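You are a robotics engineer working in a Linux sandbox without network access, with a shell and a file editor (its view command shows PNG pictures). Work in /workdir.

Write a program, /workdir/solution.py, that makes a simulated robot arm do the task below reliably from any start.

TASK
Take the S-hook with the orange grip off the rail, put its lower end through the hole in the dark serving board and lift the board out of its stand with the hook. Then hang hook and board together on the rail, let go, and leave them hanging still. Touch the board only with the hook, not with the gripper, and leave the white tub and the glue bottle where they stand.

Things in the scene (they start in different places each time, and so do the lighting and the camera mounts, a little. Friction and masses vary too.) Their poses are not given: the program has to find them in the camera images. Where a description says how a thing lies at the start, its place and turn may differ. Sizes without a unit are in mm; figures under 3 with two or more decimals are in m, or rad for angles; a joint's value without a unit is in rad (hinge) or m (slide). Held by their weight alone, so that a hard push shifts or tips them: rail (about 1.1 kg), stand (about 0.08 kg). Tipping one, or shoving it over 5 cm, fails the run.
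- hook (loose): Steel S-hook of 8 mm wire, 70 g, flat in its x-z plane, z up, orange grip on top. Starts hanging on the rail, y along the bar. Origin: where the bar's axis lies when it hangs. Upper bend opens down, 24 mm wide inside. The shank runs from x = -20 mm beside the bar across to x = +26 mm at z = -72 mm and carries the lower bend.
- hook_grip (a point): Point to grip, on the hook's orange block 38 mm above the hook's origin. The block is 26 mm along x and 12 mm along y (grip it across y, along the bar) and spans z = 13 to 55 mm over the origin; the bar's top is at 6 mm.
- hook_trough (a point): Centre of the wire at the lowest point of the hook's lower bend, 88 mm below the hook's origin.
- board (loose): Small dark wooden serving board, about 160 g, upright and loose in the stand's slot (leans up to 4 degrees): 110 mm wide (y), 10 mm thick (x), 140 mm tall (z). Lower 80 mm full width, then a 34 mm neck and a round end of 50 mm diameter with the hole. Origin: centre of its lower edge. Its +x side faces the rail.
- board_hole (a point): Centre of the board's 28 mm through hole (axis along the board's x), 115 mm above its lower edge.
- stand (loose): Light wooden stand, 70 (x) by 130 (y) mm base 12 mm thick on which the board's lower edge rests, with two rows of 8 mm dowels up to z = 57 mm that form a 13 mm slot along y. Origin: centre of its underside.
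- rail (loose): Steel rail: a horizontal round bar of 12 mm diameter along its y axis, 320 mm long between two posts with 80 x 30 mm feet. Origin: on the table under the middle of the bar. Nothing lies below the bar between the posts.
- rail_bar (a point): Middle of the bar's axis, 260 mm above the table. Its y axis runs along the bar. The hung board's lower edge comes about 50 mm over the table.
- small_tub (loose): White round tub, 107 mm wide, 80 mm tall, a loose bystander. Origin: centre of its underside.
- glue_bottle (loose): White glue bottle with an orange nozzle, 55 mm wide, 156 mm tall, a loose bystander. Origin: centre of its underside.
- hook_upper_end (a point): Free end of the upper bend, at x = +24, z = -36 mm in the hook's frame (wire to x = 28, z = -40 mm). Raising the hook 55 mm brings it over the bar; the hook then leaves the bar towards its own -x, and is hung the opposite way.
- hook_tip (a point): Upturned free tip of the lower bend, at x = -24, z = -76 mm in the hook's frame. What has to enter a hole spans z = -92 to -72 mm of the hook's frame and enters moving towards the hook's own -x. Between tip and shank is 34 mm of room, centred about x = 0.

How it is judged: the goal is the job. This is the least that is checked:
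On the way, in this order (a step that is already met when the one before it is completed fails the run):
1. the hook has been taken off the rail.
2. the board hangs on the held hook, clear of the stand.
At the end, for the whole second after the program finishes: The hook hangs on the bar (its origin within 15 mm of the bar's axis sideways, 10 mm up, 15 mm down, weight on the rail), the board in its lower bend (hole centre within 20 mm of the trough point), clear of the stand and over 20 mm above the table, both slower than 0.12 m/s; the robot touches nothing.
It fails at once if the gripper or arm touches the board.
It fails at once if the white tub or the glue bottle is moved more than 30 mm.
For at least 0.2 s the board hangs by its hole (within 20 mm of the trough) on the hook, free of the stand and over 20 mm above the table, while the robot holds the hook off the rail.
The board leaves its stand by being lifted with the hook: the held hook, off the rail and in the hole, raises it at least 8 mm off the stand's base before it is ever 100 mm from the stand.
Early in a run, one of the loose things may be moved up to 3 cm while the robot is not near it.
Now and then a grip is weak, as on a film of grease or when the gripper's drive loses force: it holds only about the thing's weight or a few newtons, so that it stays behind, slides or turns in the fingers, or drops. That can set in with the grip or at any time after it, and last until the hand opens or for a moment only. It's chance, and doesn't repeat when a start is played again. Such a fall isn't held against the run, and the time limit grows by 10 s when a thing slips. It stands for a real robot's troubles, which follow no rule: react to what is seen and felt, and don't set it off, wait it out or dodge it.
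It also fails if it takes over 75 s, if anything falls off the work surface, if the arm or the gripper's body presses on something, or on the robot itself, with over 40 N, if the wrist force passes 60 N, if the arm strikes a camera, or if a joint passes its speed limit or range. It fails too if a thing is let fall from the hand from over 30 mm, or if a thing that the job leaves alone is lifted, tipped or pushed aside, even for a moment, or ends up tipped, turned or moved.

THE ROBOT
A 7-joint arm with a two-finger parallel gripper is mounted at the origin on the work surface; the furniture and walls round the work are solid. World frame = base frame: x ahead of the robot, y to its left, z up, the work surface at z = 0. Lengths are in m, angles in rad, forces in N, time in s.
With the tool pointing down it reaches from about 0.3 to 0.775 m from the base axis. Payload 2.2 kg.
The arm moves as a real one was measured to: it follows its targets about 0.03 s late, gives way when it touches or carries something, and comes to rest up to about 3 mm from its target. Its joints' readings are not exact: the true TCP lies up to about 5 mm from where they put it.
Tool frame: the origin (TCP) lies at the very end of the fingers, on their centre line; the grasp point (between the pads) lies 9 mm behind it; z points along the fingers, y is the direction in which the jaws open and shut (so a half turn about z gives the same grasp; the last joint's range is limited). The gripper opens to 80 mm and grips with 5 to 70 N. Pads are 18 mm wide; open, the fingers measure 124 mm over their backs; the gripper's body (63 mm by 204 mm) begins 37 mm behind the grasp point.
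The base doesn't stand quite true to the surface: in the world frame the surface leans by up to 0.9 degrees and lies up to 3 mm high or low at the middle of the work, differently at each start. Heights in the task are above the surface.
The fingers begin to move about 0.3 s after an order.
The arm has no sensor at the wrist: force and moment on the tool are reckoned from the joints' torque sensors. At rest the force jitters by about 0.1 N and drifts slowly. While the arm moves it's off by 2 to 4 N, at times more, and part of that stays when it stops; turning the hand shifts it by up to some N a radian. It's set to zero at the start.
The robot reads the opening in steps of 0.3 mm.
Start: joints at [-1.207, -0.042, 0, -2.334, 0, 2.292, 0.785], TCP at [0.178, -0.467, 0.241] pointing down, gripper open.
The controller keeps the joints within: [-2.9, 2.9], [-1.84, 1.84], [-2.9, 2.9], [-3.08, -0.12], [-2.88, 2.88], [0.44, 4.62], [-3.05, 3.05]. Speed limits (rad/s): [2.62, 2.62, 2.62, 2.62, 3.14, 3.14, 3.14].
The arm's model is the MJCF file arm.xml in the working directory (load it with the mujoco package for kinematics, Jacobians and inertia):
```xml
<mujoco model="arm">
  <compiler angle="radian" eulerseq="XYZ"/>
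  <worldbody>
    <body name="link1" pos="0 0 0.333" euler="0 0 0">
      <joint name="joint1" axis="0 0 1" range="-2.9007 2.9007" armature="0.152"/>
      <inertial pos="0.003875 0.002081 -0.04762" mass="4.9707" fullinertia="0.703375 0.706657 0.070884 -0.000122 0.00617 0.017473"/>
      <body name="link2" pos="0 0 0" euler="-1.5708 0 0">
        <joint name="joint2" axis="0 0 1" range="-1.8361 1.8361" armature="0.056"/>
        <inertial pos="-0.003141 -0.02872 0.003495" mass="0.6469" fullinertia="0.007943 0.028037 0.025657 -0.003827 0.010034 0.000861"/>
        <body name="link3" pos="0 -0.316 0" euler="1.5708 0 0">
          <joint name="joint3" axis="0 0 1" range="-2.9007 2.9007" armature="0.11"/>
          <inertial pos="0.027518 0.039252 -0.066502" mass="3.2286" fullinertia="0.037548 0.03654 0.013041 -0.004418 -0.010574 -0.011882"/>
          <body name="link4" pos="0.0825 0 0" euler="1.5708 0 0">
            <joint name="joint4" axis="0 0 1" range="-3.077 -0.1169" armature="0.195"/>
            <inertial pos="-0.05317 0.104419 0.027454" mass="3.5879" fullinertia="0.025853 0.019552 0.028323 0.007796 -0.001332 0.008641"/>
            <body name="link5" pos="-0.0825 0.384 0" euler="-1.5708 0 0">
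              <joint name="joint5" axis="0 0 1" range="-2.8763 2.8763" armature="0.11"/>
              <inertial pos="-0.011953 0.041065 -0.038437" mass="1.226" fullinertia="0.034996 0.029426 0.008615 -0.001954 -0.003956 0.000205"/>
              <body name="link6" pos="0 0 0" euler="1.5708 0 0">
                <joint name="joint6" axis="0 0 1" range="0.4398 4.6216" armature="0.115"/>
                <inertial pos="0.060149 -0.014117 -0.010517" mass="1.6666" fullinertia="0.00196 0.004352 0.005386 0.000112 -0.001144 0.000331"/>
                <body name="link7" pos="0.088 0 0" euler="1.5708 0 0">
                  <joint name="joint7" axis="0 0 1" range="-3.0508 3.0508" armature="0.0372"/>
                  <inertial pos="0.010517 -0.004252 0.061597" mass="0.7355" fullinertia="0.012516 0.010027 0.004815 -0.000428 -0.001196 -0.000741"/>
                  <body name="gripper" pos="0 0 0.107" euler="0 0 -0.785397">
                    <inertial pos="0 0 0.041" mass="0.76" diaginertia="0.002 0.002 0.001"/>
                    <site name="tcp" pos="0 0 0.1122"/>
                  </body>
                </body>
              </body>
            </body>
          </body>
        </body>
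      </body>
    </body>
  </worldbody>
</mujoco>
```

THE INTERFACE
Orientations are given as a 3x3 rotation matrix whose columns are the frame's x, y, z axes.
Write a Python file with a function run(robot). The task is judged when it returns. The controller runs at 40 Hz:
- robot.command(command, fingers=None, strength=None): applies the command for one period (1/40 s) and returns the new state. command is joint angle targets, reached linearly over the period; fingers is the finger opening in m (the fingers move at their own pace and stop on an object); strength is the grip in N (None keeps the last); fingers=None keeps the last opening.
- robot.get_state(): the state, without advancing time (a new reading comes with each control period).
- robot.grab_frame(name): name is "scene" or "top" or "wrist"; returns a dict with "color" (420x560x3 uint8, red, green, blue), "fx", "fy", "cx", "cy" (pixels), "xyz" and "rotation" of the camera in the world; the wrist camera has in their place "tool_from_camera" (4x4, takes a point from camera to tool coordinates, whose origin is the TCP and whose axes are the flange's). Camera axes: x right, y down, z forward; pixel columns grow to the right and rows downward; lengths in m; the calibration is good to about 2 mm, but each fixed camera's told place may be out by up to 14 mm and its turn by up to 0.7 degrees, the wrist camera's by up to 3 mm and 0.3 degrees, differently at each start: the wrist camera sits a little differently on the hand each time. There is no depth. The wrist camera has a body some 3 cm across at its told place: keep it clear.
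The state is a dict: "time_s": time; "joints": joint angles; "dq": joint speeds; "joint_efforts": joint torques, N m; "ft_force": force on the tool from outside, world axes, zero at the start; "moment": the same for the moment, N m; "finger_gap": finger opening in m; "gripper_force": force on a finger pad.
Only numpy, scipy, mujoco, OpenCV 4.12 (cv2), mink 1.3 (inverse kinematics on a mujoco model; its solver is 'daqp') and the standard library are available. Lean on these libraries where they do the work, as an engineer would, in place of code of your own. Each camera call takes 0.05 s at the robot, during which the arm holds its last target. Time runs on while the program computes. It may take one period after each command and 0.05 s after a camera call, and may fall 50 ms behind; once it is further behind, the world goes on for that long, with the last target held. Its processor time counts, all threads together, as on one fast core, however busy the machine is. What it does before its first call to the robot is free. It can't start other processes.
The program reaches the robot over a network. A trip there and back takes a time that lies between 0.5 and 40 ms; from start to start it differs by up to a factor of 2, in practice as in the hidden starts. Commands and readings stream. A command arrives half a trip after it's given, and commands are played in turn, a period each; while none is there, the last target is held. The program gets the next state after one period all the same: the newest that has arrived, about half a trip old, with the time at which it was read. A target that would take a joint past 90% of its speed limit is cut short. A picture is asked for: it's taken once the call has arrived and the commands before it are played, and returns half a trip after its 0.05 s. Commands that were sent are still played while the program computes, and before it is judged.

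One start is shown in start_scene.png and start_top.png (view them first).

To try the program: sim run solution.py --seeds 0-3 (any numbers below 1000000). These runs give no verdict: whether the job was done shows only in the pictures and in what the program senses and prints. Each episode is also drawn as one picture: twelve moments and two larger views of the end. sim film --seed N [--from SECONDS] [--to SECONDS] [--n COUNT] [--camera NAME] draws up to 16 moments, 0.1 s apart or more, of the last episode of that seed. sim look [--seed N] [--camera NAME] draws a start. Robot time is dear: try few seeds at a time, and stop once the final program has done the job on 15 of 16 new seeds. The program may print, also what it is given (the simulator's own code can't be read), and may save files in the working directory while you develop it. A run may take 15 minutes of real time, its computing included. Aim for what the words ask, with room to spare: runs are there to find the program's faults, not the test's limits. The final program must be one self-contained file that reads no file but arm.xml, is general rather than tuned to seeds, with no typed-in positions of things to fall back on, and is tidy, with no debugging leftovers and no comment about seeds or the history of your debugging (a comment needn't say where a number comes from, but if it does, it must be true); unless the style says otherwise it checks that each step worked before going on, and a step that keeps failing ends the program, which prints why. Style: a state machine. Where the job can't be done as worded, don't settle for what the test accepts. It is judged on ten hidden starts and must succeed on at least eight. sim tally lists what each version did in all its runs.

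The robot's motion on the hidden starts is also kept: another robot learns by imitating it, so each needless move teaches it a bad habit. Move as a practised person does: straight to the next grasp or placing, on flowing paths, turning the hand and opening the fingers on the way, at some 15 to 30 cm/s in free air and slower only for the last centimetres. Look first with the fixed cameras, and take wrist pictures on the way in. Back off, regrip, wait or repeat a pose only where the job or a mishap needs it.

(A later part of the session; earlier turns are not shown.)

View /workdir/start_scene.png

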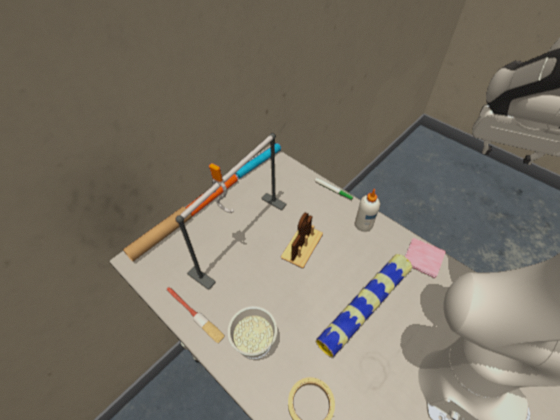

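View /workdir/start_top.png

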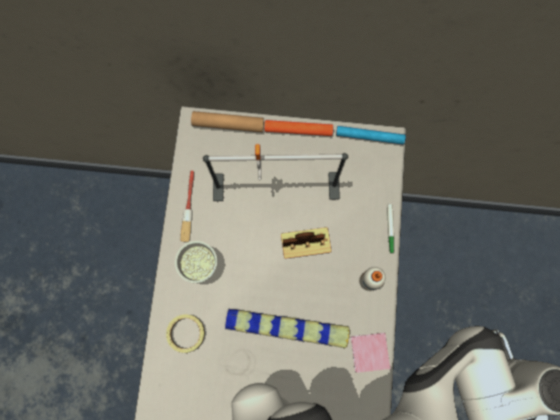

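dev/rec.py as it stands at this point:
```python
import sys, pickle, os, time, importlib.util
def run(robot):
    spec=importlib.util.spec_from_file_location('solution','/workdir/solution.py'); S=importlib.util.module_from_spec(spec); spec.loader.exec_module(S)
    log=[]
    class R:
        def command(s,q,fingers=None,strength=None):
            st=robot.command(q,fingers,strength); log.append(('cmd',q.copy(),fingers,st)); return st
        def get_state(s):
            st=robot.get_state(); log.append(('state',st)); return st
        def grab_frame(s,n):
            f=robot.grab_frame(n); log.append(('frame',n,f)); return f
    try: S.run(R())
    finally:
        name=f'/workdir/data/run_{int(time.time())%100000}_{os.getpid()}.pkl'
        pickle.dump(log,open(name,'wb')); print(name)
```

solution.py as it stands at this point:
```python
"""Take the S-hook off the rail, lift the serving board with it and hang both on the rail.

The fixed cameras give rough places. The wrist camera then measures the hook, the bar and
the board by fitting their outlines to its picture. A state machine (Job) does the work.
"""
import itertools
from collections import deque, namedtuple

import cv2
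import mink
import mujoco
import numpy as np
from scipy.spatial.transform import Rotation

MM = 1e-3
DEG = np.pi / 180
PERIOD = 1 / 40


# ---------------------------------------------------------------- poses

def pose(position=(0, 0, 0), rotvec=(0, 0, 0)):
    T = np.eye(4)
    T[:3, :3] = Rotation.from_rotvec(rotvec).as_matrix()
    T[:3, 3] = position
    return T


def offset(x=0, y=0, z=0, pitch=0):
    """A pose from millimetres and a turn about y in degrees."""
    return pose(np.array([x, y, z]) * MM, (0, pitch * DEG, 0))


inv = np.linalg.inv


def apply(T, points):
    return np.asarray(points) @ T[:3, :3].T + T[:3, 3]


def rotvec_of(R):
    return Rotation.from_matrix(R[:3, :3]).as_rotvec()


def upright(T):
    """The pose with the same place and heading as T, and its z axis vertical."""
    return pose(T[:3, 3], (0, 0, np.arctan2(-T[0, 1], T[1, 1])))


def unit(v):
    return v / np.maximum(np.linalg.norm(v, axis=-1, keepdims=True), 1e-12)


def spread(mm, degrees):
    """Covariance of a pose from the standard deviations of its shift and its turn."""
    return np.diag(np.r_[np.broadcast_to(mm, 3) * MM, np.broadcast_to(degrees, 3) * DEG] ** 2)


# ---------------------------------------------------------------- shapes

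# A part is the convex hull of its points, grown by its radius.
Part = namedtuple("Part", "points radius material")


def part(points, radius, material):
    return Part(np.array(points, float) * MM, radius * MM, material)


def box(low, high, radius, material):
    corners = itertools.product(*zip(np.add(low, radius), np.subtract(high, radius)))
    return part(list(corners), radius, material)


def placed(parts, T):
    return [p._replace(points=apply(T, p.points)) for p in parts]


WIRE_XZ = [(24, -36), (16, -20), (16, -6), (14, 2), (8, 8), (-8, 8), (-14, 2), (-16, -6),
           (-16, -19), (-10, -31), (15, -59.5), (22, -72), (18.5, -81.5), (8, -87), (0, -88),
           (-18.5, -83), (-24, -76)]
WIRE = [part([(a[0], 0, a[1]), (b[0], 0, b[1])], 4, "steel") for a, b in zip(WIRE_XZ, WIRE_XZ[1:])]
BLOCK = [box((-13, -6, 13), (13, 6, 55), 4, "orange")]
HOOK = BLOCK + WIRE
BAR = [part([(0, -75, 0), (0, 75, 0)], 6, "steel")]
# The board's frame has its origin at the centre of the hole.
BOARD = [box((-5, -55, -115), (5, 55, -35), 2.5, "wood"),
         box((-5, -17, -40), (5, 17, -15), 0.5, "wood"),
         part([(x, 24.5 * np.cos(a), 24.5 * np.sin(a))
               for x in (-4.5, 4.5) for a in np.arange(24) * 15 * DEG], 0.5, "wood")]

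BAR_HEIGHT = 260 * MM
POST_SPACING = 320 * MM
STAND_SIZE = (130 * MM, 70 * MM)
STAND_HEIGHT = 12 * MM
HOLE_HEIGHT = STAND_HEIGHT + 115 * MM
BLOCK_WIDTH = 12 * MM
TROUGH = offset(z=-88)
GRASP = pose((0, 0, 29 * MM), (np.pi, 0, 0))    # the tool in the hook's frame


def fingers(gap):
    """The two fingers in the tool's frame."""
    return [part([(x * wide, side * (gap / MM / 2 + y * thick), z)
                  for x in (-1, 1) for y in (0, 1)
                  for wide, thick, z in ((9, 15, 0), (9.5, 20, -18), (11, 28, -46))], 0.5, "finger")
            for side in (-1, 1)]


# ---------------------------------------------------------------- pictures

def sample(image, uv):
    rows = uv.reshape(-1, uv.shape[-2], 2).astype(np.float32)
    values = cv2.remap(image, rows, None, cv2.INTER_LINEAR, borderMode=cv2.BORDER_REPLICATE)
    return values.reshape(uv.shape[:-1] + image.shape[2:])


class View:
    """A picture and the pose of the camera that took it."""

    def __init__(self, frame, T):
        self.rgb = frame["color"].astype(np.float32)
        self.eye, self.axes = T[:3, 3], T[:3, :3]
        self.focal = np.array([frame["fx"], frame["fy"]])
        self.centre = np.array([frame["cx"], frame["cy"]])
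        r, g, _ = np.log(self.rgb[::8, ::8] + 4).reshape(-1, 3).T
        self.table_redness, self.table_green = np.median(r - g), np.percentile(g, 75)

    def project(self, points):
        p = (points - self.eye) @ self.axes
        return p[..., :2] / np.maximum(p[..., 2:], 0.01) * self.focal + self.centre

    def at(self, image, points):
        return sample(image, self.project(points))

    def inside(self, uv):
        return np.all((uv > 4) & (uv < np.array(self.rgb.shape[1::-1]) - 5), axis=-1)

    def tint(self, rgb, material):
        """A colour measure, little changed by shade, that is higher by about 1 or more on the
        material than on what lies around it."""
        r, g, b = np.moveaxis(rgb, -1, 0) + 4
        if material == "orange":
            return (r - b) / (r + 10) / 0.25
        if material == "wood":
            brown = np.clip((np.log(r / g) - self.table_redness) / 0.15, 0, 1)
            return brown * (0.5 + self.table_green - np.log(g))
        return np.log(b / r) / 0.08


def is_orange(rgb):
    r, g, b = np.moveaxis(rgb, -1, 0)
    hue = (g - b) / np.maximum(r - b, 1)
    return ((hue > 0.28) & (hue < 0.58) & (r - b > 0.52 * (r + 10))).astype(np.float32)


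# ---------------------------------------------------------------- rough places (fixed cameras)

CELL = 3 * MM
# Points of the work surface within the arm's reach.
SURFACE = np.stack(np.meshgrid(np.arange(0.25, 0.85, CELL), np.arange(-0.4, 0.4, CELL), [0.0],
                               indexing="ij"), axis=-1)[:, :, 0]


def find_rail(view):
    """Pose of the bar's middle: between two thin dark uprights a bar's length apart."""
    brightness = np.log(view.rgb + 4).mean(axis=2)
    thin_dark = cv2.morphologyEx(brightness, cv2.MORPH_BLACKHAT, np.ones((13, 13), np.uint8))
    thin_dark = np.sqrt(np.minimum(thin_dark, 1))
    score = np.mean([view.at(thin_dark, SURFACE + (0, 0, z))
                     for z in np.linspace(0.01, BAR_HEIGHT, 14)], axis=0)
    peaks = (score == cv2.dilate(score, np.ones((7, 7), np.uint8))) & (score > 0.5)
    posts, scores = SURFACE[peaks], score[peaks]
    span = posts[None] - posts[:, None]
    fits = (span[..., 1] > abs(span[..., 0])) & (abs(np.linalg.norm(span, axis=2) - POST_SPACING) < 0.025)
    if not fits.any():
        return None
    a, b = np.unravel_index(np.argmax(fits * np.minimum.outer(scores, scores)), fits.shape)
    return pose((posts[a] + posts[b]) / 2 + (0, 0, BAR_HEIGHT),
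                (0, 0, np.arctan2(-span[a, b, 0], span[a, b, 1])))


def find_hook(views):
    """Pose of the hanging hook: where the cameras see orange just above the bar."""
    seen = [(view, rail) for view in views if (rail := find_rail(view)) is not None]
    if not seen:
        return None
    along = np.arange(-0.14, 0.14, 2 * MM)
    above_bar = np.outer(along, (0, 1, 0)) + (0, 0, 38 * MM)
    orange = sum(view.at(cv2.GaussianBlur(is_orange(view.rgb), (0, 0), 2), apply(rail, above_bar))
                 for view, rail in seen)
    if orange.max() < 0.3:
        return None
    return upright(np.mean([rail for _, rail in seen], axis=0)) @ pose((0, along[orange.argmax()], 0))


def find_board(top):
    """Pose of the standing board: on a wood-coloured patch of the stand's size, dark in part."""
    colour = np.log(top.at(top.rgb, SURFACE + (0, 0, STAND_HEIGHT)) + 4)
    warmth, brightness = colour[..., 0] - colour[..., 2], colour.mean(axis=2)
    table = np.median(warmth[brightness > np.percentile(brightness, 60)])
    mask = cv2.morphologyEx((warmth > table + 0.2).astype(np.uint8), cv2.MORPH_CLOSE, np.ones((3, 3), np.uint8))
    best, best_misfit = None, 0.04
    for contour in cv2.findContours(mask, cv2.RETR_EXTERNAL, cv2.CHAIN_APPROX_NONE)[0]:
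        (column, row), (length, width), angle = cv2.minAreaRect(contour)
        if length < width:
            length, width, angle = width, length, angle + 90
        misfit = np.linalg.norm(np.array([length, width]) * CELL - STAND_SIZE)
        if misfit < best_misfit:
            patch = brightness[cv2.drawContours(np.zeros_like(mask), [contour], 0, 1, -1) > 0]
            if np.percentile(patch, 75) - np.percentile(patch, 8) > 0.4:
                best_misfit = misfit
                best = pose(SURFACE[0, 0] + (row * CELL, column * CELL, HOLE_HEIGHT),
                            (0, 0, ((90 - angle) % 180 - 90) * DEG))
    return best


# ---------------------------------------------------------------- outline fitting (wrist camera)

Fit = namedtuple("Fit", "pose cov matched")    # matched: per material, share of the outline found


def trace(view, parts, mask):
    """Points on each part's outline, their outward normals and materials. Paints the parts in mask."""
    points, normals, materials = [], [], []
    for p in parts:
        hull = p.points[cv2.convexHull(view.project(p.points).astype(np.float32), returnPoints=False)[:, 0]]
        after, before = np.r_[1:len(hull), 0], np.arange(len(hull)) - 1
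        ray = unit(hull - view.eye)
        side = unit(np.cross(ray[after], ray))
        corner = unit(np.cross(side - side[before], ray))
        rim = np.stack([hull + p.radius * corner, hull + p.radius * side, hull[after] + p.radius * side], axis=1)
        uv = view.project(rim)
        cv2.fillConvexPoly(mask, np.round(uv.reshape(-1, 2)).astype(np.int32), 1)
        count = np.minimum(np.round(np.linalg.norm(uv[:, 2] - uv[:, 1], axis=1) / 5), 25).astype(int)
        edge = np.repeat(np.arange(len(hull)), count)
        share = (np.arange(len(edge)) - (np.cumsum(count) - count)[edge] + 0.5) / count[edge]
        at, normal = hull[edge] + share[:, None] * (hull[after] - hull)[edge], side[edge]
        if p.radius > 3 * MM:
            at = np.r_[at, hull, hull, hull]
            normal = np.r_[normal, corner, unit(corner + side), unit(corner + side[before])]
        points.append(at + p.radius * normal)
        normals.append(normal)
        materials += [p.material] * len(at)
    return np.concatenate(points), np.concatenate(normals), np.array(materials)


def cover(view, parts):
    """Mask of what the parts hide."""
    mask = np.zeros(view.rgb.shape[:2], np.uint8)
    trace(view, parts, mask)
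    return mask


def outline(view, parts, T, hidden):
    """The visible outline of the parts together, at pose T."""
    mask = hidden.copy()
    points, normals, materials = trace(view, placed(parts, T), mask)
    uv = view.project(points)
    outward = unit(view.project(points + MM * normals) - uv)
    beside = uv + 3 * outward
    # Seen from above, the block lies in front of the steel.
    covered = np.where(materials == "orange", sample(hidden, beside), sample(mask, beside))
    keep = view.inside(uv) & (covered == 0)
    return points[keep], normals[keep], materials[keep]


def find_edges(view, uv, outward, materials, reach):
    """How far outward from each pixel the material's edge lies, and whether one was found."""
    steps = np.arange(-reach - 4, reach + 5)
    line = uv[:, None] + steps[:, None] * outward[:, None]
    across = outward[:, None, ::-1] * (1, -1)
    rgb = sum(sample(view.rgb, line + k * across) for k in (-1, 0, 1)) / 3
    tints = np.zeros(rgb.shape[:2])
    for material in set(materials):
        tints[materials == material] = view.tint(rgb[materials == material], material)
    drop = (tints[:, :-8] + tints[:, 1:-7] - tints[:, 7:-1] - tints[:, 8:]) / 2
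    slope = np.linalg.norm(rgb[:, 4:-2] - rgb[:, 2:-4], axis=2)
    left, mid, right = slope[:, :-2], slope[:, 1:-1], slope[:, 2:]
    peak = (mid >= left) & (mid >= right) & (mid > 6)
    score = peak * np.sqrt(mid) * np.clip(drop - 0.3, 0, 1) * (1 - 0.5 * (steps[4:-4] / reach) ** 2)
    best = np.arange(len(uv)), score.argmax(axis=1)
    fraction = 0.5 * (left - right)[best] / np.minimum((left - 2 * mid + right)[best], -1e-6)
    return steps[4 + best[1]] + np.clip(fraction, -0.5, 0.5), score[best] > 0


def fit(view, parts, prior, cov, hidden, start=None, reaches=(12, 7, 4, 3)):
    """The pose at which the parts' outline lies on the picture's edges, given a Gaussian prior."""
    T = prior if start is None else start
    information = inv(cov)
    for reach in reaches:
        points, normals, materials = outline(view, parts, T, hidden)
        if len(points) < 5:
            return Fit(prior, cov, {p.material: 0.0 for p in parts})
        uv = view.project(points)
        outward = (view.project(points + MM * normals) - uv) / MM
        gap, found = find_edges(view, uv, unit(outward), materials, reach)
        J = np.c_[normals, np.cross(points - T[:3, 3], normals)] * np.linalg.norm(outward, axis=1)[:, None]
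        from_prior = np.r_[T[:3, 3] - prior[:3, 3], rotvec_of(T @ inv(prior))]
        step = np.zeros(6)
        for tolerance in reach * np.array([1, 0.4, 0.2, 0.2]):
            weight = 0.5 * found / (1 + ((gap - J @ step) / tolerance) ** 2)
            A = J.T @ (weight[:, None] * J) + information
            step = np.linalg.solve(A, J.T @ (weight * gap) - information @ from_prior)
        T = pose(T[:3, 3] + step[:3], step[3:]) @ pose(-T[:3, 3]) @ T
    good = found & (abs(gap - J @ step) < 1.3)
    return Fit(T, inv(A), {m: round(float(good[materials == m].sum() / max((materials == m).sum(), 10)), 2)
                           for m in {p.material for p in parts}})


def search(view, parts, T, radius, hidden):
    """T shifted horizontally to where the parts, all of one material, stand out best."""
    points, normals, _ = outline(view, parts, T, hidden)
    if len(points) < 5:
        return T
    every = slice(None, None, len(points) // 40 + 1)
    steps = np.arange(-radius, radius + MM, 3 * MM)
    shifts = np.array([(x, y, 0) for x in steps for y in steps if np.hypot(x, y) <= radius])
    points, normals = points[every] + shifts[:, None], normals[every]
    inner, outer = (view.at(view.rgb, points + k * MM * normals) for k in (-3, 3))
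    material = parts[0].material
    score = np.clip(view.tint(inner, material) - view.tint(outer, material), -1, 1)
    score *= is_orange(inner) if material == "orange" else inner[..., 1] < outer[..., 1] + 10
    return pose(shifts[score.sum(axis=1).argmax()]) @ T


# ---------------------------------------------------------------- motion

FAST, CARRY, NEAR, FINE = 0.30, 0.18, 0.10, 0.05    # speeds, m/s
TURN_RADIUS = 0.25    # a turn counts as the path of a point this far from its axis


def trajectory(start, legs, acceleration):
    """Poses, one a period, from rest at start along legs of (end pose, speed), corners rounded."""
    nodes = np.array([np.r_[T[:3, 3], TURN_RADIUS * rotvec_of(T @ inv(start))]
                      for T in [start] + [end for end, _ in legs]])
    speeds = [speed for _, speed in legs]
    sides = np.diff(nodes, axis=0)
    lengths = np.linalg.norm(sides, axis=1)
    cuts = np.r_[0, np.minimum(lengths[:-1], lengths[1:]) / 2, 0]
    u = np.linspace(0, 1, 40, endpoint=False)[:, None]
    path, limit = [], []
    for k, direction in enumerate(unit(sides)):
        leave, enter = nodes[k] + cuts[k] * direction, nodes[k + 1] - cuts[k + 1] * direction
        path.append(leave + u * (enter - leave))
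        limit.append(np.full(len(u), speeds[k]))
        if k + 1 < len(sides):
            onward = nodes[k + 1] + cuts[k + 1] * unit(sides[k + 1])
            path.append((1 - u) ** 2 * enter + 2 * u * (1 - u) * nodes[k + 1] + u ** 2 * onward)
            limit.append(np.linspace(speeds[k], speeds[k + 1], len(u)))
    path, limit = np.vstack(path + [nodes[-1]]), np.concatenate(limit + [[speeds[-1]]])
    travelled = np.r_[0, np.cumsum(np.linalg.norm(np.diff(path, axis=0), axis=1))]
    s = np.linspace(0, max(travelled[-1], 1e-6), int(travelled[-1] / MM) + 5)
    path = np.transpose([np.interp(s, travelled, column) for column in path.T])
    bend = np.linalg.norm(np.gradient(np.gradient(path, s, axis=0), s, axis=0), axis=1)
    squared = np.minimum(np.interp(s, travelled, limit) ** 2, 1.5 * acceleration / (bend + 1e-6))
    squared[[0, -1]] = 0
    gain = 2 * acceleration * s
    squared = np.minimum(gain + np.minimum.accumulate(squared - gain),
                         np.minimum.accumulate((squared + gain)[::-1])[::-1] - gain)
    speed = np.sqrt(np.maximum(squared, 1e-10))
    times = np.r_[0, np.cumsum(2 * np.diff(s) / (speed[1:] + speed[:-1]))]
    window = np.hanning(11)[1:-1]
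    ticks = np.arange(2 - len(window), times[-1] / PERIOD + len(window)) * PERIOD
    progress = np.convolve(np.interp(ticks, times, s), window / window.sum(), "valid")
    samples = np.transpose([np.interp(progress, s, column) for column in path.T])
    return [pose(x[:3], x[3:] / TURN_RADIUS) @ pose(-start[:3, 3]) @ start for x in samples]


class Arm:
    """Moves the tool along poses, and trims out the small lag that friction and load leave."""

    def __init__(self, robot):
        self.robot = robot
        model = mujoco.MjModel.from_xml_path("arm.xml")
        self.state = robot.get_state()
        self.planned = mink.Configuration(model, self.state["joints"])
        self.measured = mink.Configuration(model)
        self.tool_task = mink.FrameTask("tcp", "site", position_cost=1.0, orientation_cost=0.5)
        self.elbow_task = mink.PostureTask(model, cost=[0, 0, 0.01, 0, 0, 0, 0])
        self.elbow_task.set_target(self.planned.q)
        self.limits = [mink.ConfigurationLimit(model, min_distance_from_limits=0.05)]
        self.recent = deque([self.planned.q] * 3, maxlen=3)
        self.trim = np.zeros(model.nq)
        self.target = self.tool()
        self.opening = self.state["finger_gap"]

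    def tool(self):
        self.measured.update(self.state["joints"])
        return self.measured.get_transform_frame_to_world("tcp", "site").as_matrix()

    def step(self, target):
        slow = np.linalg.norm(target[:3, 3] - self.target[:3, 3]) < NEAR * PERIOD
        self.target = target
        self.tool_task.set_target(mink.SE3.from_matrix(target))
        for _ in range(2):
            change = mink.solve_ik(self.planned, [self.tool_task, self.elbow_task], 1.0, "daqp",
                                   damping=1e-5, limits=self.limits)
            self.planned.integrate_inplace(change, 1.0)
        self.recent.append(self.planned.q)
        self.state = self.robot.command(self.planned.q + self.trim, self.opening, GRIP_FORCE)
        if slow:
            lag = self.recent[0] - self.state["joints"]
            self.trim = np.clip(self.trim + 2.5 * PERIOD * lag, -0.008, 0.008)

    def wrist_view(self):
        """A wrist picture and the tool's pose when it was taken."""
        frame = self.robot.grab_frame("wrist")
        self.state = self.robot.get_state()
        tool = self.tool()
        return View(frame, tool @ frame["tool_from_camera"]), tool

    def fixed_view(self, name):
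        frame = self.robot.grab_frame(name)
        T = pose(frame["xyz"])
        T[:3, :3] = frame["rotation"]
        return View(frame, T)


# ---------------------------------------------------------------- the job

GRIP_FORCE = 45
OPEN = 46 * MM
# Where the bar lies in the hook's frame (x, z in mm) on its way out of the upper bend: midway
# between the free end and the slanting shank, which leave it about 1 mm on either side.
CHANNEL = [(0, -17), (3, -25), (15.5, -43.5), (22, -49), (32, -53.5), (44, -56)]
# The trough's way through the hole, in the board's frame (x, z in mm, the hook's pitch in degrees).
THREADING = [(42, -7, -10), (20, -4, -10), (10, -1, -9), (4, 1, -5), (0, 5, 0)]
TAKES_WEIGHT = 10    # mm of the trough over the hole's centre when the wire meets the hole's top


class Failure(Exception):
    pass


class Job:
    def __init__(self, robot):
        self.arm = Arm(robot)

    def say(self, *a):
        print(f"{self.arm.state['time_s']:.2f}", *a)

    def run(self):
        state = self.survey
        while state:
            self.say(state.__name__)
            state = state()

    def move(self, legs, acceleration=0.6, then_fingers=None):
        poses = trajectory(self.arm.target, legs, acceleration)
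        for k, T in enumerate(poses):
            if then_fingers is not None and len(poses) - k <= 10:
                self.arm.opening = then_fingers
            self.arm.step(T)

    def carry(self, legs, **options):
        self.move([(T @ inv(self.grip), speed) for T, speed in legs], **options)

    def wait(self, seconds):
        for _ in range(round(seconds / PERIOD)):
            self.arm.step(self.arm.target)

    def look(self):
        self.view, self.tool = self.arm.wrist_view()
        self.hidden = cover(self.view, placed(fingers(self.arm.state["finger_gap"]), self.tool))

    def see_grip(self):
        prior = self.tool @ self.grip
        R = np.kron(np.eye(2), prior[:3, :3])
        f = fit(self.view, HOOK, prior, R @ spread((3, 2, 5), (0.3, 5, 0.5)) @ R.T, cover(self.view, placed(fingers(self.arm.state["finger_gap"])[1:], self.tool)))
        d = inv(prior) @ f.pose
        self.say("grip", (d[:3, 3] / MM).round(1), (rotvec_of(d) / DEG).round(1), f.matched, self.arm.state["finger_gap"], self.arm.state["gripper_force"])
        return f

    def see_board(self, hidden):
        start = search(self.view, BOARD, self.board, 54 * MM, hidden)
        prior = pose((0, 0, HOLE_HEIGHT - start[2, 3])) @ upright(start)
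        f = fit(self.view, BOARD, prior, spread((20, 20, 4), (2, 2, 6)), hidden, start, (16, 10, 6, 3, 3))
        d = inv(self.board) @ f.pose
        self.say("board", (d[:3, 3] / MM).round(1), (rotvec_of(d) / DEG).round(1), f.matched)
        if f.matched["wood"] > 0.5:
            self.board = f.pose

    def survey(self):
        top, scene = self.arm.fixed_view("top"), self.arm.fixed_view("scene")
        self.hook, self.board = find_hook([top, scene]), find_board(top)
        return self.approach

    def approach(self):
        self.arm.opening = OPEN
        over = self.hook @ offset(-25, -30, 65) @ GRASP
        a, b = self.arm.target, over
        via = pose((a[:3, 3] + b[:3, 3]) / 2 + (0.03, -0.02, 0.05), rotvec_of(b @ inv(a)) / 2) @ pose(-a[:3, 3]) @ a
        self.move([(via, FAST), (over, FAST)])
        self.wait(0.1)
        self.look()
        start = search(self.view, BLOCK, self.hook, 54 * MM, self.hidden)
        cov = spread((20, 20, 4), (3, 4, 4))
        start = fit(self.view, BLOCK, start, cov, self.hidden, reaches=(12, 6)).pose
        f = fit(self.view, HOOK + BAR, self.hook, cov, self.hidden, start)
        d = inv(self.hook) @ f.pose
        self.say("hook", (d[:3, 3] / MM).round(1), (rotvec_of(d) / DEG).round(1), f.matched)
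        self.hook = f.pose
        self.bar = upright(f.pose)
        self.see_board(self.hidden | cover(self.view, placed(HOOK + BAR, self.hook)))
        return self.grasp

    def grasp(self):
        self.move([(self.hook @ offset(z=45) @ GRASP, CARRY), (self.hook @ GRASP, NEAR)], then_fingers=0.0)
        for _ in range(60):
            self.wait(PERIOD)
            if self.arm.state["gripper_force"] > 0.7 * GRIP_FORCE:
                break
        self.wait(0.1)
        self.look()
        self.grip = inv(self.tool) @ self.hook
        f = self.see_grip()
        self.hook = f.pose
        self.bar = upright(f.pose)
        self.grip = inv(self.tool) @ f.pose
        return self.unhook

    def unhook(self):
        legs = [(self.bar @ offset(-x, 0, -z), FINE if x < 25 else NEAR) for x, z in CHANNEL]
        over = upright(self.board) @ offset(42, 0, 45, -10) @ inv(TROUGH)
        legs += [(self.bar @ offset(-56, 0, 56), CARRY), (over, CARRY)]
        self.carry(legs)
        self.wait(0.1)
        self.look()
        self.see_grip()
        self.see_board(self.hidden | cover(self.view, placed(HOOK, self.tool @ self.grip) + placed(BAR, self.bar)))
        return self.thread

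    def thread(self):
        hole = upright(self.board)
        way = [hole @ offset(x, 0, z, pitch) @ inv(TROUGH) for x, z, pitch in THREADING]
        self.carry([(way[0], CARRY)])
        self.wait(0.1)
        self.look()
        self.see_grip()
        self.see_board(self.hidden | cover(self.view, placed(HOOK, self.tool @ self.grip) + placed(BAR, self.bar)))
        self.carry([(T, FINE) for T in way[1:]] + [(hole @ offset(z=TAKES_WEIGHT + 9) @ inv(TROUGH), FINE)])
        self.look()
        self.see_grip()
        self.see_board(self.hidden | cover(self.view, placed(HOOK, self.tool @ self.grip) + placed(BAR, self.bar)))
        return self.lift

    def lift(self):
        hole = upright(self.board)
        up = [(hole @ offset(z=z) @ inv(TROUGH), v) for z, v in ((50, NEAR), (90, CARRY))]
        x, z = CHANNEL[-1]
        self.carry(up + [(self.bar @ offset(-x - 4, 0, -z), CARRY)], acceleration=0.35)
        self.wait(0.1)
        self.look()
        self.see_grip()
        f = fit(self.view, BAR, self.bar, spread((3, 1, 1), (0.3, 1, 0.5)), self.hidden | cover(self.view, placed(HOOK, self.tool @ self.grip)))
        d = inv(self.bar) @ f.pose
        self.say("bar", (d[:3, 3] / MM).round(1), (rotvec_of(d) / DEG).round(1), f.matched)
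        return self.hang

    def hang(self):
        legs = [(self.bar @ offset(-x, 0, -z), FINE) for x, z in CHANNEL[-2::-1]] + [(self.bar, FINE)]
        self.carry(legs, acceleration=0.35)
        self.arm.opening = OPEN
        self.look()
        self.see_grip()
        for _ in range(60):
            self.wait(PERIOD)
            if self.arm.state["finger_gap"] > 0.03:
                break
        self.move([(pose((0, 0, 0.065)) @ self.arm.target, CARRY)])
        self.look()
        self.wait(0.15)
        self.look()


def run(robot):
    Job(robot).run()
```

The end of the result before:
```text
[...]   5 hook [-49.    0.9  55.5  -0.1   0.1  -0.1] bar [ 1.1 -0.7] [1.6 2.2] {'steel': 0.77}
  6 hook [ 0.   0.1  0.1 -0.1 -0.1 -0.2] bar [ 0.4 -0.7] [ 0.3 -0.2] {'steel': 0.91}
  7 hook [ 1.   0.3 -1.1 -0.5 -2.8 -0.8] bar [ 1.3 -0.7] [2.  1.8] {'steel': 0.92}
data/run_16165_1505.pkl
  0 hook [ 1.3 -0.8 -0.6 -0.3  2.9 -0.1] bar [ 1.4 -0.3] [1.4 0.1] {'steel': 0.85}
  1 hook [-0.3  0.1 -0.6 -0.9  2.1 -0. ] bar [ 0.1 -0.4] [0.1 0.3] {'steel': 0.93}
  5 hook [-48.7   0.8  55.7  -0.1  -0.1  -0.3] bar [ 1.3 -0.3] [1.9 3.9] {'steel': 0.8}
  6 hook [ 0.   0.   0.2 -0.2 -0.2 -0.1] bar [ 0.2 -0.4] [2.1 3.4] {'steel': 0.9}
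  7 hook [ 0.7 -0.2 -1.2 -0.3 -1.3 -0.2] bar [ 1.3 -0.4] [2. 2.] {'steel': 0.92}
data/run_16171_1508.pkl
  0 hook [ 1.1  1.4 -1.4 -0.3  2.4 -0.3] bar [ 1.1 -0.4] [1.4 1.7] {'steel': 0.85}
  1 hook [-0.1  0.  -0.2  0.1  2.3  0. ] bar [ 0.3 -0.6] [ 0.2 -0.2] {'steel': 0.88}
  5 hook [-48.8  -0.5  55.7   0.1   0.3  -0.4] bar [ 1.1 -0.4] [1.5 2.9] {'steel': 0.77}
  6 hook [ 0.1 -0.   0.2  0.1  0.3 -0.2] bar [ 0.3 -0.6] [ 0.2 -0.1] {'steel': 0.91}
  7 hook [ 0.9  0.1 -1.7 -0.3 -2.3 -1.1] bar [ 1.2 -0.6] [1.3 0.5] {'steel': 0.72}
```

```bash
cd /workdir; cp solution.py dev/v1.py; python - <<'E'
s=open('solution.py').read()
s=s[:s.index("# ---------------------------------------------------------------- the job")]
s=s.replace("from collections import deque, namedtuple","from collections import Counter, deque, namedtuple")
s=s.replace('''def upright(T):''','''def turned(T, rotvec):
    """T turned about its own origin, by a rotation vector in world axes."""
    return pose(T[:3, 3], rotvec) @ pose(-T[:3, 3]) @ T


def distance(A, B):
    return np.linalg.norm(A[:3, 3] - B[:3, 3])


def upright(T):''')
s=s.replace('''def spread(mm, degrees):
    """Covariance of a pose from the standard deviations of its shift and its turn."""
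    return np.diag(np.r_[np.broadcast_to(mm, 3) * MM, np.broadcast_to(degrees, 3) * DEG] ** 2)
''','''def spread(T, mm, degrees):
    """Covariance of pose T from the standard deviations along and about its own axes."""
    axes = np.kron(np.eye(2), T[:3, :3]) * np.r_[np.multiply(mm, MM), np.multiply(degrees, DEG)]
    return axes @ axes.T
''')
s=s.replace('''    """Pose of the hanging hook: where the cameras see orange just above the bar."""''','''    """Poses of the bar's middle and of the hook: where the cameras see orange just above the bar."""''')
s=s.replace('''    if not seen:
        return None
''','''    if not seen:
        return None, None
''')
s=s.replace('''    if orange.max() < 0.3:
        return None
    return upright(np.mean([rail for _, rail in seen], axis=0)) @ pose((0, along[orange.argmax()], 0))
''','''    middle = upright(np.mean([rail for _, rail in seen], axis=0))
    return middle, middle @ pose((0, along[orange.argmax()], 0)) if orange.max() > 0.3 else None
''')
s=s.replace('''Fit = namedtuple("Fit", "pose cov matched")    # matched: per material, share of the outline found
''','''# matched: the share of the outline that lies on edges, per material, and for its "level"
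# stretches, which face along the thing's x-z plane.
Fit = namedtuple("Fit", "pose matched")
''')
s=s.replace("return Fit(prior, cov, {p.material: 0.0 for p in parts})","return Fit(prior, Counter())")
s=s.replace("T = pose(T[:3, 3] + step[:3], step[3:]) @ pose(-T[:3, 3]) @ T","T = pose(step[:3]) @ turned(T, step[3:])")
a=s.index("    return Fit(T, inv(A)"); b=s.index("def search")
s=s[:a]+'''    groups = {p.material: materials == p.material for p in parts} | {"level": abs(normals @ T[:3, 1]) < 0.7}
    return Fit(T, Counter({name: good[group].sum() / max(group.sum(), 6) for name, group in groups.items()}))


'''+s[b:]
s=s.replace("return [pose(x[:3], x[3:] / TURN_RADIUS) @ pose(-start[:3, 3]) @ start for x in samples]","return [pose(x[:3] - start[:3, 3]) @ turned(start, x[3:] / TURN_RADIUS) for x in samples]")
s=s.replace('''TURN_RADIUS = 0.25 ''','''GRIP_FORCE = 45
TURN_RADIUS = 0.25 ''')
s=s.replace('''        self.target = self.tool()
''','''        self.target = self.previous = self.tool()
''')
s=s.replace('''        slow = np.linalg.norm(target[:3, 3] - self.target[:3, 3]) < NEAR * PERIOD
        self.target = target
''','''        self.previous, self.target = self.target, target
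''').replace("        if slow:\n","        if distance(self.previous, target) < NEAR * PERIOD:\n")
s=s.replace('''    def wrist_view(self):''','''    def wait(self, seconds):
        for _ in range(round(seconds / PERIOD)):
            self.step(self.target)

    def wait_for(self, condition, seconds):
        for _ in range(round(seconds / PERIOD)):
            if condition(self.state):
                return True
            self.step(self.target)
        return False

    def brake(self):
        """Come to rest smoothly in the middle of a move."""
        shift, turn = (self.target - self.previous)[:3, 3], rotvec_of(self.target @ inv(self.previous))
        for share in (0.8, 0.6, 0.4, 0.2, 0.1, 0):
            self.step(pose(share * shift) @ turned(self.target, share * turn))

    def wrist_view(self):''')
s+='''# ---------------------------------------------------------------- the job

OPEN = 46 * MM
MAX_TRIES = 4
MAX_PUSH = 22    # N
# The hook's origin, in the bar's frame, on its way off the bar. It keeps the bar midway between
# the free end and the slanting shank, which leave about 1 mm on either side.
CHANNEL = [offset(x, 0, z) for x, z in
           [(0, 0), (0, 17), (-3, 25), (-9, 34), (-15.5, 43.5), (-22, 49), (-32, 53.5), (-44, 56)]]
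BEFORE_NARROWS = 3    # index in CHANNEL
# The hook, in the board's frame, as its lower bend follows the hole's middle. Leaning it a little
# lays the upturned tip flatter and keeps the hand away from the rail.
OVER_BOARD, *THREADING = [offset(x, 0, z, pitch=-5) @ inv(TROUGH) for x, z in
                          [(42, 45), (42, -8), (28, -7.5), (18, -5.5), (10, -2), (4, 1), (0, 5), (0, 20)]]
ON_HOOK = TROUGH @ offset(z=-10)    # the hanging board in the upright hook's frame
SLOT = offset(z=-93)    # the part of the standing board that is held between the dowels


class Mishap(Exception):
    """A step did not work. Its arguments are the reason and the state that deals with it."""


class Job:
    """Each state is a method that returns the next state, or raises Mishap.

    survey > approach > sight_hook > grasp > unhook > sight_board > thread > carry > hang > release
    > confirm. After a slip: recover > put_back > hang > release > sight_hook, and on from there.
    """

    def __init__(self, robot):
        self.arm = Arm(robot)
        self.middle = self.hook = self.bar = self.board = None    # bar: its axis where the hook hangs
        self.grip = self.first_grip = None    # the hook in the tool's frame, now and as it was taken
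        self.route = []    # the hook's way from the bar to where it is going
        self.loaded = False    # the board hangs on the hook
        self.view = self.tool = self.hand = None    # of the last wrist picture

    def run(self):
        state, failures = self.survey, Counter()
        while state:
            try:
                state = state()
            except Mishap as mishap:
                reason, remedy = mishap.args
                failures[state] += 1
                print(f"{self.arm.state['time_s']:.1f} s, {state.__name__}: {reason}")
                if remedy is None or failures[state] >= MAX_TRIES:
                    print(f"Stopped, the job is not done: {reason}")
                    return
                self.arm.brake()
                state = remedy
        print(f"{self.arm.state['time_s']:.1f} s: hook and board hang still on the rail")

    # ------------------------------------------------------------ moving and feeling

    def holding(self):
        return self.grip is not None and abs(self.arm.state["finger_gap"] - BLOCK_WIDTH) < 3 * MM

    def firm(self):
        return self.arm.state["gripper_force"] > 0.5 * GRIP_FORCE

    def move(self, legs, acceleration=0.6, each_period=None):
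        force = self.arm.state["ft_force"]
        for target in trajectory(self.arm.target, legs, acceleration):
            self.arm.step(target)
            if np.linalg.norm(self.arm.state["ft_force"] - force) > MAX_PUSH:
                raise Mishap("the hand pushes against something", self.recover)
            if self.grip is not None and not self.holding():
                raise Mishap("the hook has slid out of the fingers", self.recover)
            if each_period:
                each_period()

    def move_hook(self, legs, **options):
        self.move([(hook @ inv(self.grip), speed) for hook, speed in legs], **options)

    def rise(self):
        """The leg, if one is needed, that lifts the empty hand clear of the hook and the rail."""
        lack = self.bar[2, 3] + 75 * MM - self.arm.target[2, 3]
        near = distance(self.arm.target, self.middle) < 0.35
        return [(pose((0, 0, lack + 15 * MM)) @ self.arm.target, CARRY)] if near and lack > 0 else []

    # ------------------------------------------------------------ seeing

    def look(self):
        self.view, self.tool = self.arm.wrist_view()
        self.hand = placed(fingers(self.arm.state["finger_gap"]), self.tool)

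    def see_hanging_hook(self):
        hidden = cover(self.view, self.hand)
        cov = spread(self.bar, (20, 20, 4), (3, 8, 4))
        found = search(self.view, BLOCK, self.bar, 54 * MM, hidden)
        found = fit(self.view, BLOCK, found, cov, hidden, reaches=(12, 6)).pose
        seen = fit(self.view, HOOK + BAR, self.bar, cov, hidden, found)
        return seen.pose if seen.matched["orange"] > 0.7 and seen.matched["steel"] > 0.3 else None

    def see_held_hook(self):
        """The hook's pose in the hand. The pads let it slide and turn only in its own plane."""
        expected = self.tool @ self.grip
        hidden = cover(self.view, self.hand[1:])    # only the finger on the camera's side hides it
        seen = fit(self.view, HOOK, expected, spread(expected, (3, 2, 5), (0.3, 5, 0.5)), hidden)
        if seen.matched["level"] < 0.6 or seen.matched["orange"] < 0.8:
            starts = [self.tool @ inv(GRASP) @ offset(z=38, pitch=turn) @ offset(z=-38 - slide)
                      for slide in (0, 8, 16) for turn in (-20, -8, 0, 8, 20)]
            fits = [fit(self.view, HOOK, T, spread(T, (4, 2, 6), (0.5, 8, 0.8)), hidden) for T in starts]
            seen = max(fits + [seen], key=lambda f: f.matched["level"] + f.matched["orange"])
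        return inv(self.tool) @ seen.pose if seen.matched["orange"] > 0.6 else None

    def follow_grip(self):
        """Brings the hook's pose in the hand up to date. Returns how far its trough has slipped."""
        grip = self.see_held_hook()
        if grip is None:
            return np.inf
        if distance(grip @ TROUGH, self.grip @ TROUGH) > 2 * MM:
            self.grip = grip
        return distance(self.grip @ TROUGH, self.first_grip @ TROUGH)

    def check_grip(self):
        """Before the hook carries the board, a doubtful grip is given up and taken anew."""
        slip = self.follow_grip()
        if slip > 4 * MM:
            raise Mishap(f"the hook has slipped {slip / MM:.0f} mm in the fingers", self.recover)
        if not self.firm():
            raise Mishap("the grip has lost its force", self.recover)

    def hidden_by_hook(self):
        hook = self.hook if self.grip is None else self.tool @ self.grip
        return cover(self.view, self.hand + placed(HOOK, hook) + placed(BAR, self.bar))

    def see_standing_board(self):
        hidden = self.hidden_by_hook()
        found = search(self.view, BOARD, self.board, 54 * MM, hidden)
        prior = pose((0, 0, HOLE_HEIGHT - found[2, 3])) @ upright(found)
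        seen = fit(self.view, BOARD, prior, spread(prior, (20, 20, 4), (2, 2, 6)), hidden, found, (16, 10, 6, 3, 3))
        return seen.pose if seen.matched["wood"] > 0.6 else None

    def see_hanging_board(self, hook):
        """The board's pose if it hangs in the lower bend of a hook at that pose."""
        hidden = self.hidden_by_hook()
        prior = upright(hook @ ON_HOOK)
        cov = spread(prior, (4, 3, 4), (4, 8, 15))
        for twist in (0, 20, -20):
            seen = fit(self.view, BOARD, prior, cov, hidden, turned(prior, (0, 0, twist * DEG)), (20, 12, 6, 3, 3))
            if seen.matched["wood"] > 0.45 and distance(seen.pose, prior) < 12 * MM:
                return seen.pose
        return None

    def see_bar(self):
        hidden = cover(self.view, self.hand + placed(HOOK, self.tool @ self.grip))
        cov = spread(self.bar, (15, 0.1, 0.5), (0.3, 0.1, 2))
        for reaches in ((10, 5, 3), (60, 25, 10, 5, 3)):
            seen = fit(self.view, BAR, self.bar, cov, hidden, reaches=reaches)
            if seen.matched["steel"] > 0.4:
                return upright(seen.pose)
        return self.bar

    # ------------------------------------------------------------ states

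    def survey(self):
        top, scene = self.arm.fixed_view("top"), self.arm.fixed_view("scene")
        middle, hook = find_hook([top, scene])
        if self.board is None:
            self.board = find_board(top)
        if hook is None or self.board is None:
            raise Mishap("the fixed cameras do not find the " + ("hook on the rail" if hook is None else "board"),
                         self.survey)
        self.middle, self.bar = middle, hook
        return self.approach

    def approach(self):
        """To a place just short of the hook, from which the wrist camera sees its side."""
        self.arm.opening = OPEN
        viewpoint = self.bar @ offset(-25, -30, 65) @ GRASP
        legs = self.rise()
        if not legs:
            here = self.arm.target
            halfway = (viewpoint - here)[:3, 3] * (0.5, 0.5, 0.9)
            legs = [(pose(halfway) @ turned(here, rotvec_of(viewpoint @ inv(here)) / 2), FAST)]
        self.move(legs + [(viewpoint, FAST)])
        self.arm.wait(0.05)
        return self.sight_hook

    def sight_hook(self):
        self.look()
        self.hook = self.see_hanging_hook()
        if self.hook is None:
            raise Mishap("the wrist camera does not find the hook on the bar",
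                         self.approach if self.rise() else self.survey)
        self.bar = upright(self.hook)
        board = self.see_standing_board()
        if board is not None:
            self.board = board
        return self.grasp

    def grasp(self):
        goal = self.hook @ GRASP

        def close_on_arrival():
            if distance(self.arm.target, goal) < 20 * MM:
                self.arm.opening = 0.0

        above = [(self.hook @ offset(z=45) @ GRASP, CARRY)] if distance(self.arm.target, goal) > 50 * MM else []
        self.move(above + [(goal, NEAR)], each_period=close_on_arrival)
        self.arm.wait_for(lambda state: self.firm(), 1.2)
        self.arm.wait(0.05)
        self.look()
        self.grip = inv(self.tool) @ self.hook
        if not self.holding() or not self.firm():
            raise Mishap("the fingers do not hold the block firmly", self.release)
        grip = self.see_held_hook()
        if grip is None or distance(grip @ GRASP, np.eye(4)) > 7 * MM:
            raise Mishap("the block does not lie well between the pads", self.release)
        self.grip = self.first_grip = grip
        self.bar = upright(self.tool @ grip)
        return self.unhook

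    def over_board(self):
        """The hook in front of the hole and above the board's top, and clear of the bar."""
        hook = upright(self.board) @ OVER_BOARD
        too_near = max((inv(self.bar) @ hook)[0, 3] + 36 * MM, 0)
        return pose(-too_near * self.bar[:3, 0]) @ hook

    def unhook(self):
        self.route = [self.bar @ T for T in CHANNEL + [offset(-58, 0, 56)]] + [self.over_board()]
        speeds = [FINE] * 5 + [NEAR] * 2 + [CARRY] * 2
        checked = False

        def check_before_narrows():
            nonlocal checked
            if not checked and (self.arm.target @ self.grip)[2, 3] > self.route[BEFORE_NARROWS][2, 3]:
                checked = True
                self.look()
                self.check_grip()

        self.move_hook(list(zip(self.route[1:], speeds)), each_period=check_before_narrows)
        self.arm.wait(0.05)
        return self.sight_board

    def sight_board(self):
        self.look()
        self.check_grip()
        board = self.see_standing_board()
        if board is None:
            raise Mishap("the wrist camera does not find the board", self.recover)
        self.board = board
        if distance(self.over_board(), self.route[-1]) > 12 * MM:
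            self.route[-1] = self.over_board()
            self.move_hook([(self.route[-1], CARRY)])
            return self.sight_board
        return self.thread

    def thread(self):
        """Through the hole and up, until the board is just off the stand's base."""
        way = [upright(self.board) @ T for T in THREADING]
        self.route += way
        self.move_hook([(way[0], CARRY)] + [(T, FINE) for T in way[1:]])
        self.look()
        self.check_grip()
        if self.see_hanging_board(self.tool @ self.grip) is None:
            raise Mishap("the board is not on the hook", self.recover)
        self.loaded = True
        return self.carry

    def carry(self):
        """Straight up out of the slot, then over to the bar, at a place clear of the posts."""
        along = (inv(self.middle) @ self.bar)[1, 3]
        self.bar = self.bar @ pose((0, np.clip(along, -65 * MM, 65 * MM) - along, 0))
        over_slot = upright(self.board @ SLOT) @ inv(SLOT) @ inv(ON_HOOK)
        self.move_hook([(over_slot @ offset(z=40), NEAR), (over_slot @ offset(z=80), CARRY),
                        (self.bar @ CHANNEL[-1], CARRY)], acceleration=0.35)
        return self.hang

    def hang(self):
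        self.look()
        self.follow_grip()
        if self.loaded and self.see_hanging_board(self.tool @ self.grip) is None:
            self.loaded = False
            print("The board is no longer on the hook")
        # Where the hook sat is known better than a picture from here tells, unless the rail has moved.
        bar = self.see_bar()
        if distance(bar, self.bar) > 3.5 * MM:
            self.bar = bar
        self.route = [self.bar @ T for T in CHANNEL]
        self.move_hook([(T, FINE) for T in self.route[::-1]], acceleration=0.35)
        self.look()
        grip = self.see_held_hook()
        if grip is not None and distance(self.tool @ grip, self.see_bar()) > 20 * MM:
            raise Mishap("the bar is not in the hook's upper bend", self.recover)
        return self.release

    def release(self):
        self.grip = None
        self.arm.opening = OPEN
        if not self.arm.wait_for(lambda state: state["finger_gap"] > (0.6 if self.loaded else 0.9) * OPEN, 1.5):
            raise Mishap("the fingers do not open", self.release)
        if not self.loaded:
            return self.sight_hook
        self.move(self.rise())
        return self.confirm

    def confirm(self):
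        before = None
        for _ in range(25):
            self.look()
            self.hook = self.see_hanging_hook()
            if self.hook is None:
                raise Mishap("the hook does not hang on the bar", None)
            board = self.see_hanging_board(self.hook)
            if board is None:
                raise Mishap("the board does not hang on the hook", None)
            lower_edge = self.view.project(apply(board, BOARD[0].points))
            if before is not None and abs(lower_edge - before).max() < 5:
                return None
            before = lower_edge
            self.arm.wait(0.1)
        raise Mishap("the board keeps swinging", None)

    def recover(self):
        if not self.holding():
            return self.release
        if self.loaded:
            return self.back_off
        return self.put_back

    def rest_of_route(self, outward):
        """The route's points from the one nearest the held hook, outward or back to the bar."""
        hook = self.arm.target @ self.grip
        nearest = np.argmin([distance(hook @ TROUGH, T @ TROUGH) for T in self.route])
        return self.route[nearest:] if outward else self.route[nearest::-1]

    def back_off(self):
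        """With the board, back to where the hook is clear of the bar."""
        if len(self.route) > len(CHANNEL):
            return self.carry
        self.move_hook([(T, FINE) for T in self.rest_of_route(outward=True)], acceleration=0.35)
        return self.hang

    def put_back(self):
        """Without the board, back along the route to hang the hook up and grip it anew."""
        self.look()
        self.follow_grip()
        way = self.rest_of_route(outward=False)
        if len(way) < len(CHANNEL):
            self.move_hook([(T, FINE) for T in way])
            return self.release
        way = way[:len(way) - len(CHANNEL) + 1]
        self.move_hook([(T, FINE if distance(T @ TROUGH, self.board) < 45 * MM else CARRY) for T in way])
        return self.hang


def run(robot):
    Job(robot).run()
'''
open('solution.py','w').write(s)
E
cat > dev/rec.py <<'E'
"""Runs solution.py with recording, tracing and (optionally, from dev/inject.txt) a provoked fault."""
import sys, pickle, os, time, importlib.util, numpy as np
def trace(S):
    np.set_printoptions(suppress=True,precision=1)
    def loc(F,T): D=S.inv(F)@T; return f"{D[:3,3]*1e3} {S.rotvec_of(D)/S.DEG}"
    last={}
    f0=S.fit
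    def fit(*a,**k):
        f=f0(*a,**k); last['m']={k:round(float(v),2) for k,v in sorted(f.matched.items())}; last['n']=last.get('n',0)+1; return f
    S.fit=fit
    def wrap(name,ref):
        g=getattr(S.Job,name)
        def w(self,*a):
            F=ref(self,*a); last['n']=0; t=time.process_time(); r=g(self,*a)
            print(f"   {self.arm.state['time_s']:.2f} {name}",None if r is None else loc(F,r),last.get('m'),last['n'],f"{time.process_time()-t:.3f}"); return r
        setattr(S.Job,name,w)
    wrap('see_hanging_hook',lambda s:s.bar); wrap('see_held_hook',lambda s:s.grip); wrap('see_standing_board',lambda s:s.board)
    wrap('see_hanging_board',lambda s,h:S.upright(h@S.ON_HOOK)); wrap('see_bar',lambda s:s.bar)
    cur={}
    for name in 'survey approach sight_hook grasp unhook sight_board thread carry hang release confirm recover back_off put_back'.split():
        def mk(g):
            def w(self):
                cur.update(name=g.__name__,t=self.arm.state['time_s']); print(f"{cur['t']:.2f} {g.__name__}"); return g(self)
            w.__name__=g.__name__; return w
        setattr(S.Job,name,mk(getattr(S.Job,name)))
    return cur
def run(robot):
    spec=importlib.util.spec_from_file_location('solution','/workdir/solution.py'); S=importlib.util.module_from_spec(spec); spec.loader.exec_module(S)
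    log=[]; cur=trace(S)
    inj=open('/workdir/dev/inject.txt').read().split() if os.path.exists('/workdir/dev/inject.txt') else None
    left=[int(inj[2])] if inj else [0]
    class R:
        def command(s,q,fingers=None,strength=None):
            if left[0] and cur['name']==inj[0] and robot.get_state()['time_s']>cur['t']+float(inj[1]) or inj and 0<left[0]<int(inj[2]):
                left[0]-=1; fingers=float(inj[3])
            st=robot.command(q,fingers,strength); log.append(('cmd',q.copy(),fingers,st)); return st
        def get_state(s):
            st=robot.get_state(); log.append(('state',st)); return st
        def grab_frame(s,n):
            f=robot.grab_frame(n); log.append(('frame',n,f)); return f
    try: S.run(R())
    finally:
        name=f'/workdir/data/run_{int(time.time())%100000}_{os.getpid()}.pkl'
        pickle.dump(log,open(name,'wb')); print(name)
E
mkdir -p data/old; mv data/run_* data/old/; sim run dev/rec.py --seeds 10-11
```

```text
seed 10: ran (17.02 s, 0.31 s of it while the program computed)
  peaks (forces smoothed over 0.04 s; joint_speed as a share of its limit): {'wrist_N': 2.94, 'joint_speed': 0.27}
  printed:
    0.00 survey
    0.00 approach
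    3.03 sight_hook
       3.09 see_hanging_hook [14.6 -4.  -2.2] [0.3 3.4 1.9] {'level': 0.83, 'orange': 1.0, 'steel': 0.72} 2 0.048
       3.09 see_standing_board [ 8.6  5.  -2.5] [0.2 0.2 0.2] {'level': 0.92, 'wood': 0.96} 1 0.034
    3.09 grasp
       4.72 see_held_hook [-1.   1.4  0.9] [-0.4 -0.4  0.2] {'level': 1.0, 'orange': 0.97, 'steel': 0.82} 1 0.033
    4.72 unhook
       5.74 see_held_hook [-0.2  0.1 -0.5] [-0.1 -0.1  0. ] {'level': 1.0, 'orange': 0.95, 'steel': 0.74} 1 0.024
    7.67 sight_board
       7.72 see_held_hook [-0.4  0.1 -0.6] [-0.   0.1  0.1] {'level': 1.0, 'orange': 0.95, 'steel': 0.84} 1 0.026
       7.72 see_standing_board [1.1 0.7 1. ] [ 0.1  0.2 -0.1] {'level': 0.83, 'wood': 0.88} 1 0.027
    7.72 thread
       9.67 see_held_hook [-0.4  0.1 -0.6] [-0.1 -0.   0.2] {'level': 0.93, 'orange': 1.0, 'steel': 0.76} 1 0.034
       9.67 see_hanging_board [-3.3  0.1 -1.3] [ 0.6 -0.1  0.1] {'level': 0.91, 'wood': 0.93} 1 0.024
    9.67 carry
    11.97 hang
       12.03 see_held_hook [-0.2  0.1 -0.5] [-0.  -0.3 -0.1] {'level': 1.0, 'orange': 0.95, 'steel': 0.82} 1 0.026
       12.03 see_hanging_board [-2.8  0.8 -1. ] [2.6 3.5 1.9] {'level': 0.98, 'wood': 0.99} 1 0.015
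       12.03 see_bar [ 1. -0. -0.] [ 0.   0.  -0.2] {'level': 0.8, 'steel': 0.77} 1 0.011
       14.03 see_held_hook [-0.3  0.1 -0.7] [-0.1 -0.2  0.1] {'level': 1.0, 'orange': 1.0, 'steel': 0.75} 1 0.036
       14.03 see_bar [ 0.4  0.  -0. ] [0. 0. 0.] {'level': 0.95, 'steel': 0.93} 1 0.016
    14.03 release
    15.40 confirm
       15.45 see_hanging_hook [ 0.8  0.4 -0.9] [ 1.  -2.3 -0.5] {'level': 0.91, 'orange': 0.98, 'steel': 0.81} 2 0.056
       15.45 see_hanging_board [-2.3 -0.1 -0.6] [1.1 1.  1.6] {'level': 0.96, 'wood': 0.97} 1 0.019
       15.60 see_hanging_hook [ 0.8  0.4 -0.8] [ 0.9 -1.8 -0.5] {'level': 0.87, 'orange': 0.98, 'steel': 0.79} 2 0.062
       15.60 see_hanging_board [-2.5 -0.2 -0.2] [1.  1.8 1.5] {'level': 0.98, 'wood': 0.98} 1 0.016
    15.6 s: hook and board hang still on the rail
    /workdir/data/run_16585_1642.pkl
seed 11: ran (16.12 s, 0.13 s of it while the program computed)
  peaks (forces smoothed over 0.04 s; joint_speed as a share of its limit): {'wrist_N': 3.45, 'joint_speed': 0.31}
  printed:
    0.00 survey
    0.00 approach
    3.28 sight_hook
       3.34 see_hanging_hook [26.5  0.9 -3.4] [-0.3  2.6 -1.5] {'level': 0.74, 'orange': 0.98, 'steel': 0.68} 2 0.061
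       3.34 see_standing_board [19.8  1.8 -4. ] [-0.2 -0.4  0.4] {'level': 0.88, 'wood': 0.91} 1 0.031
    3.34 grasp
       4.97 see_held_hook [-1.2 -0.7  0.7] [-0.  -0.5 -0.1] {'level': 1.0, 'orange': 0.97, 'steel': 0.71} 1 0.036
    4.97 unhook
       5.97 see_held_hook [-0.1 -0.  -0.2] [-0.1  0.  -0.2] {'level': 1.0, 'orange': 0.97, 'steel': 0.63} 1 0.037
    7.49 sight_board
       7.54 see_held_hook [-0.1  0.1 -0.3] [ 0.  -0.1  0.1] {'level': 0.93, 'orange': 1.0, 'steel': 0.72} 1 0.034
       7.54 see_standing_board [-0.5  0.3 -0.3] [-0.1 -0.1 -0. ] {'level': 0.92, 'wood': 0.92} 1 0.034
    7.54 thread
       9.50 see_held_hook [-0.1  0.  -0.1] [0.  0.  0.2] {'level': 0.93, 'orange': 1.0, 'steel': 0.67} 1 0.032
       9.50 see_hanging_board [-2.5 -0.  -0.6] [-0.5 -1.1  0.1] {'level': 0.89, 'wood': 0.92} 1 0.024
    9.50 carry
    11.15 hang
       11.20 see_held_hook [-0.1  0.  -0.2] [0.  0.  0.2] {'level': 0.93, 'orange': 1.0, 'steel': 0.68} 1 0.032
       11.20 see_hanging_board [ 1.3 -0.3 -1.1] [-1.7 -0.6  0.6] {'level': 1.0, 'wood': 1.0} 1 0.022
       11.20 see_bar [0.8 0.  0. ] [ 0.   0.  -0.1] {'level': 0.67, 'steel': 0.64} 1 0.012
       13.20 see_held_hook [-0.2  0.1 -0.3] [ 0.  -0.   0.2] {'level': 0.93, 'orange': 1.0, 'steel': 0.69} 1 0.047
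       13.20 see_bar [ 0.4 -0.  -0. ] [ 0.   0.  -0.2] {'level': 0.8, 'steel': 0.79} 1 0.012
    13.20 release
    14.57 confirm
       14.62 see_hanging_hook [ 0.5  0.2 -1.9] [-0.9  0.6  0.5] {'level': 0.8, 'orange': 1.0, 'steel': 0.73} 2 0.063
       14.62 see_hanging_board [ 2.1 -0.   0.1] [-0.9 -1.2  0.2] {'level': 1.0, 'wood': 1.0} 1 0.020
       14.78 see_hanging_hook [ 0.4  0.3 -1.4] [-1.4  0.5  0.5] {'level': 0.8, 'orange': 1.0, 'steel': 0.69} 2 0.057
       14.78 see_hanging_board [ 2.  -0.2 -0. ] [-1.8 -1.1  0.1] {'level': 1.0, 'wood': 1.0} 1 0.023
    14.8 s: hook and board hang still on the rail
    /workdir/data/run_16587_1643.pkl
seed 10 drawn, picture: /workdir/pics/film_22_10.png
seed 11 drawn, picture: /workdir/pics/film_22_11.png
2 run
```

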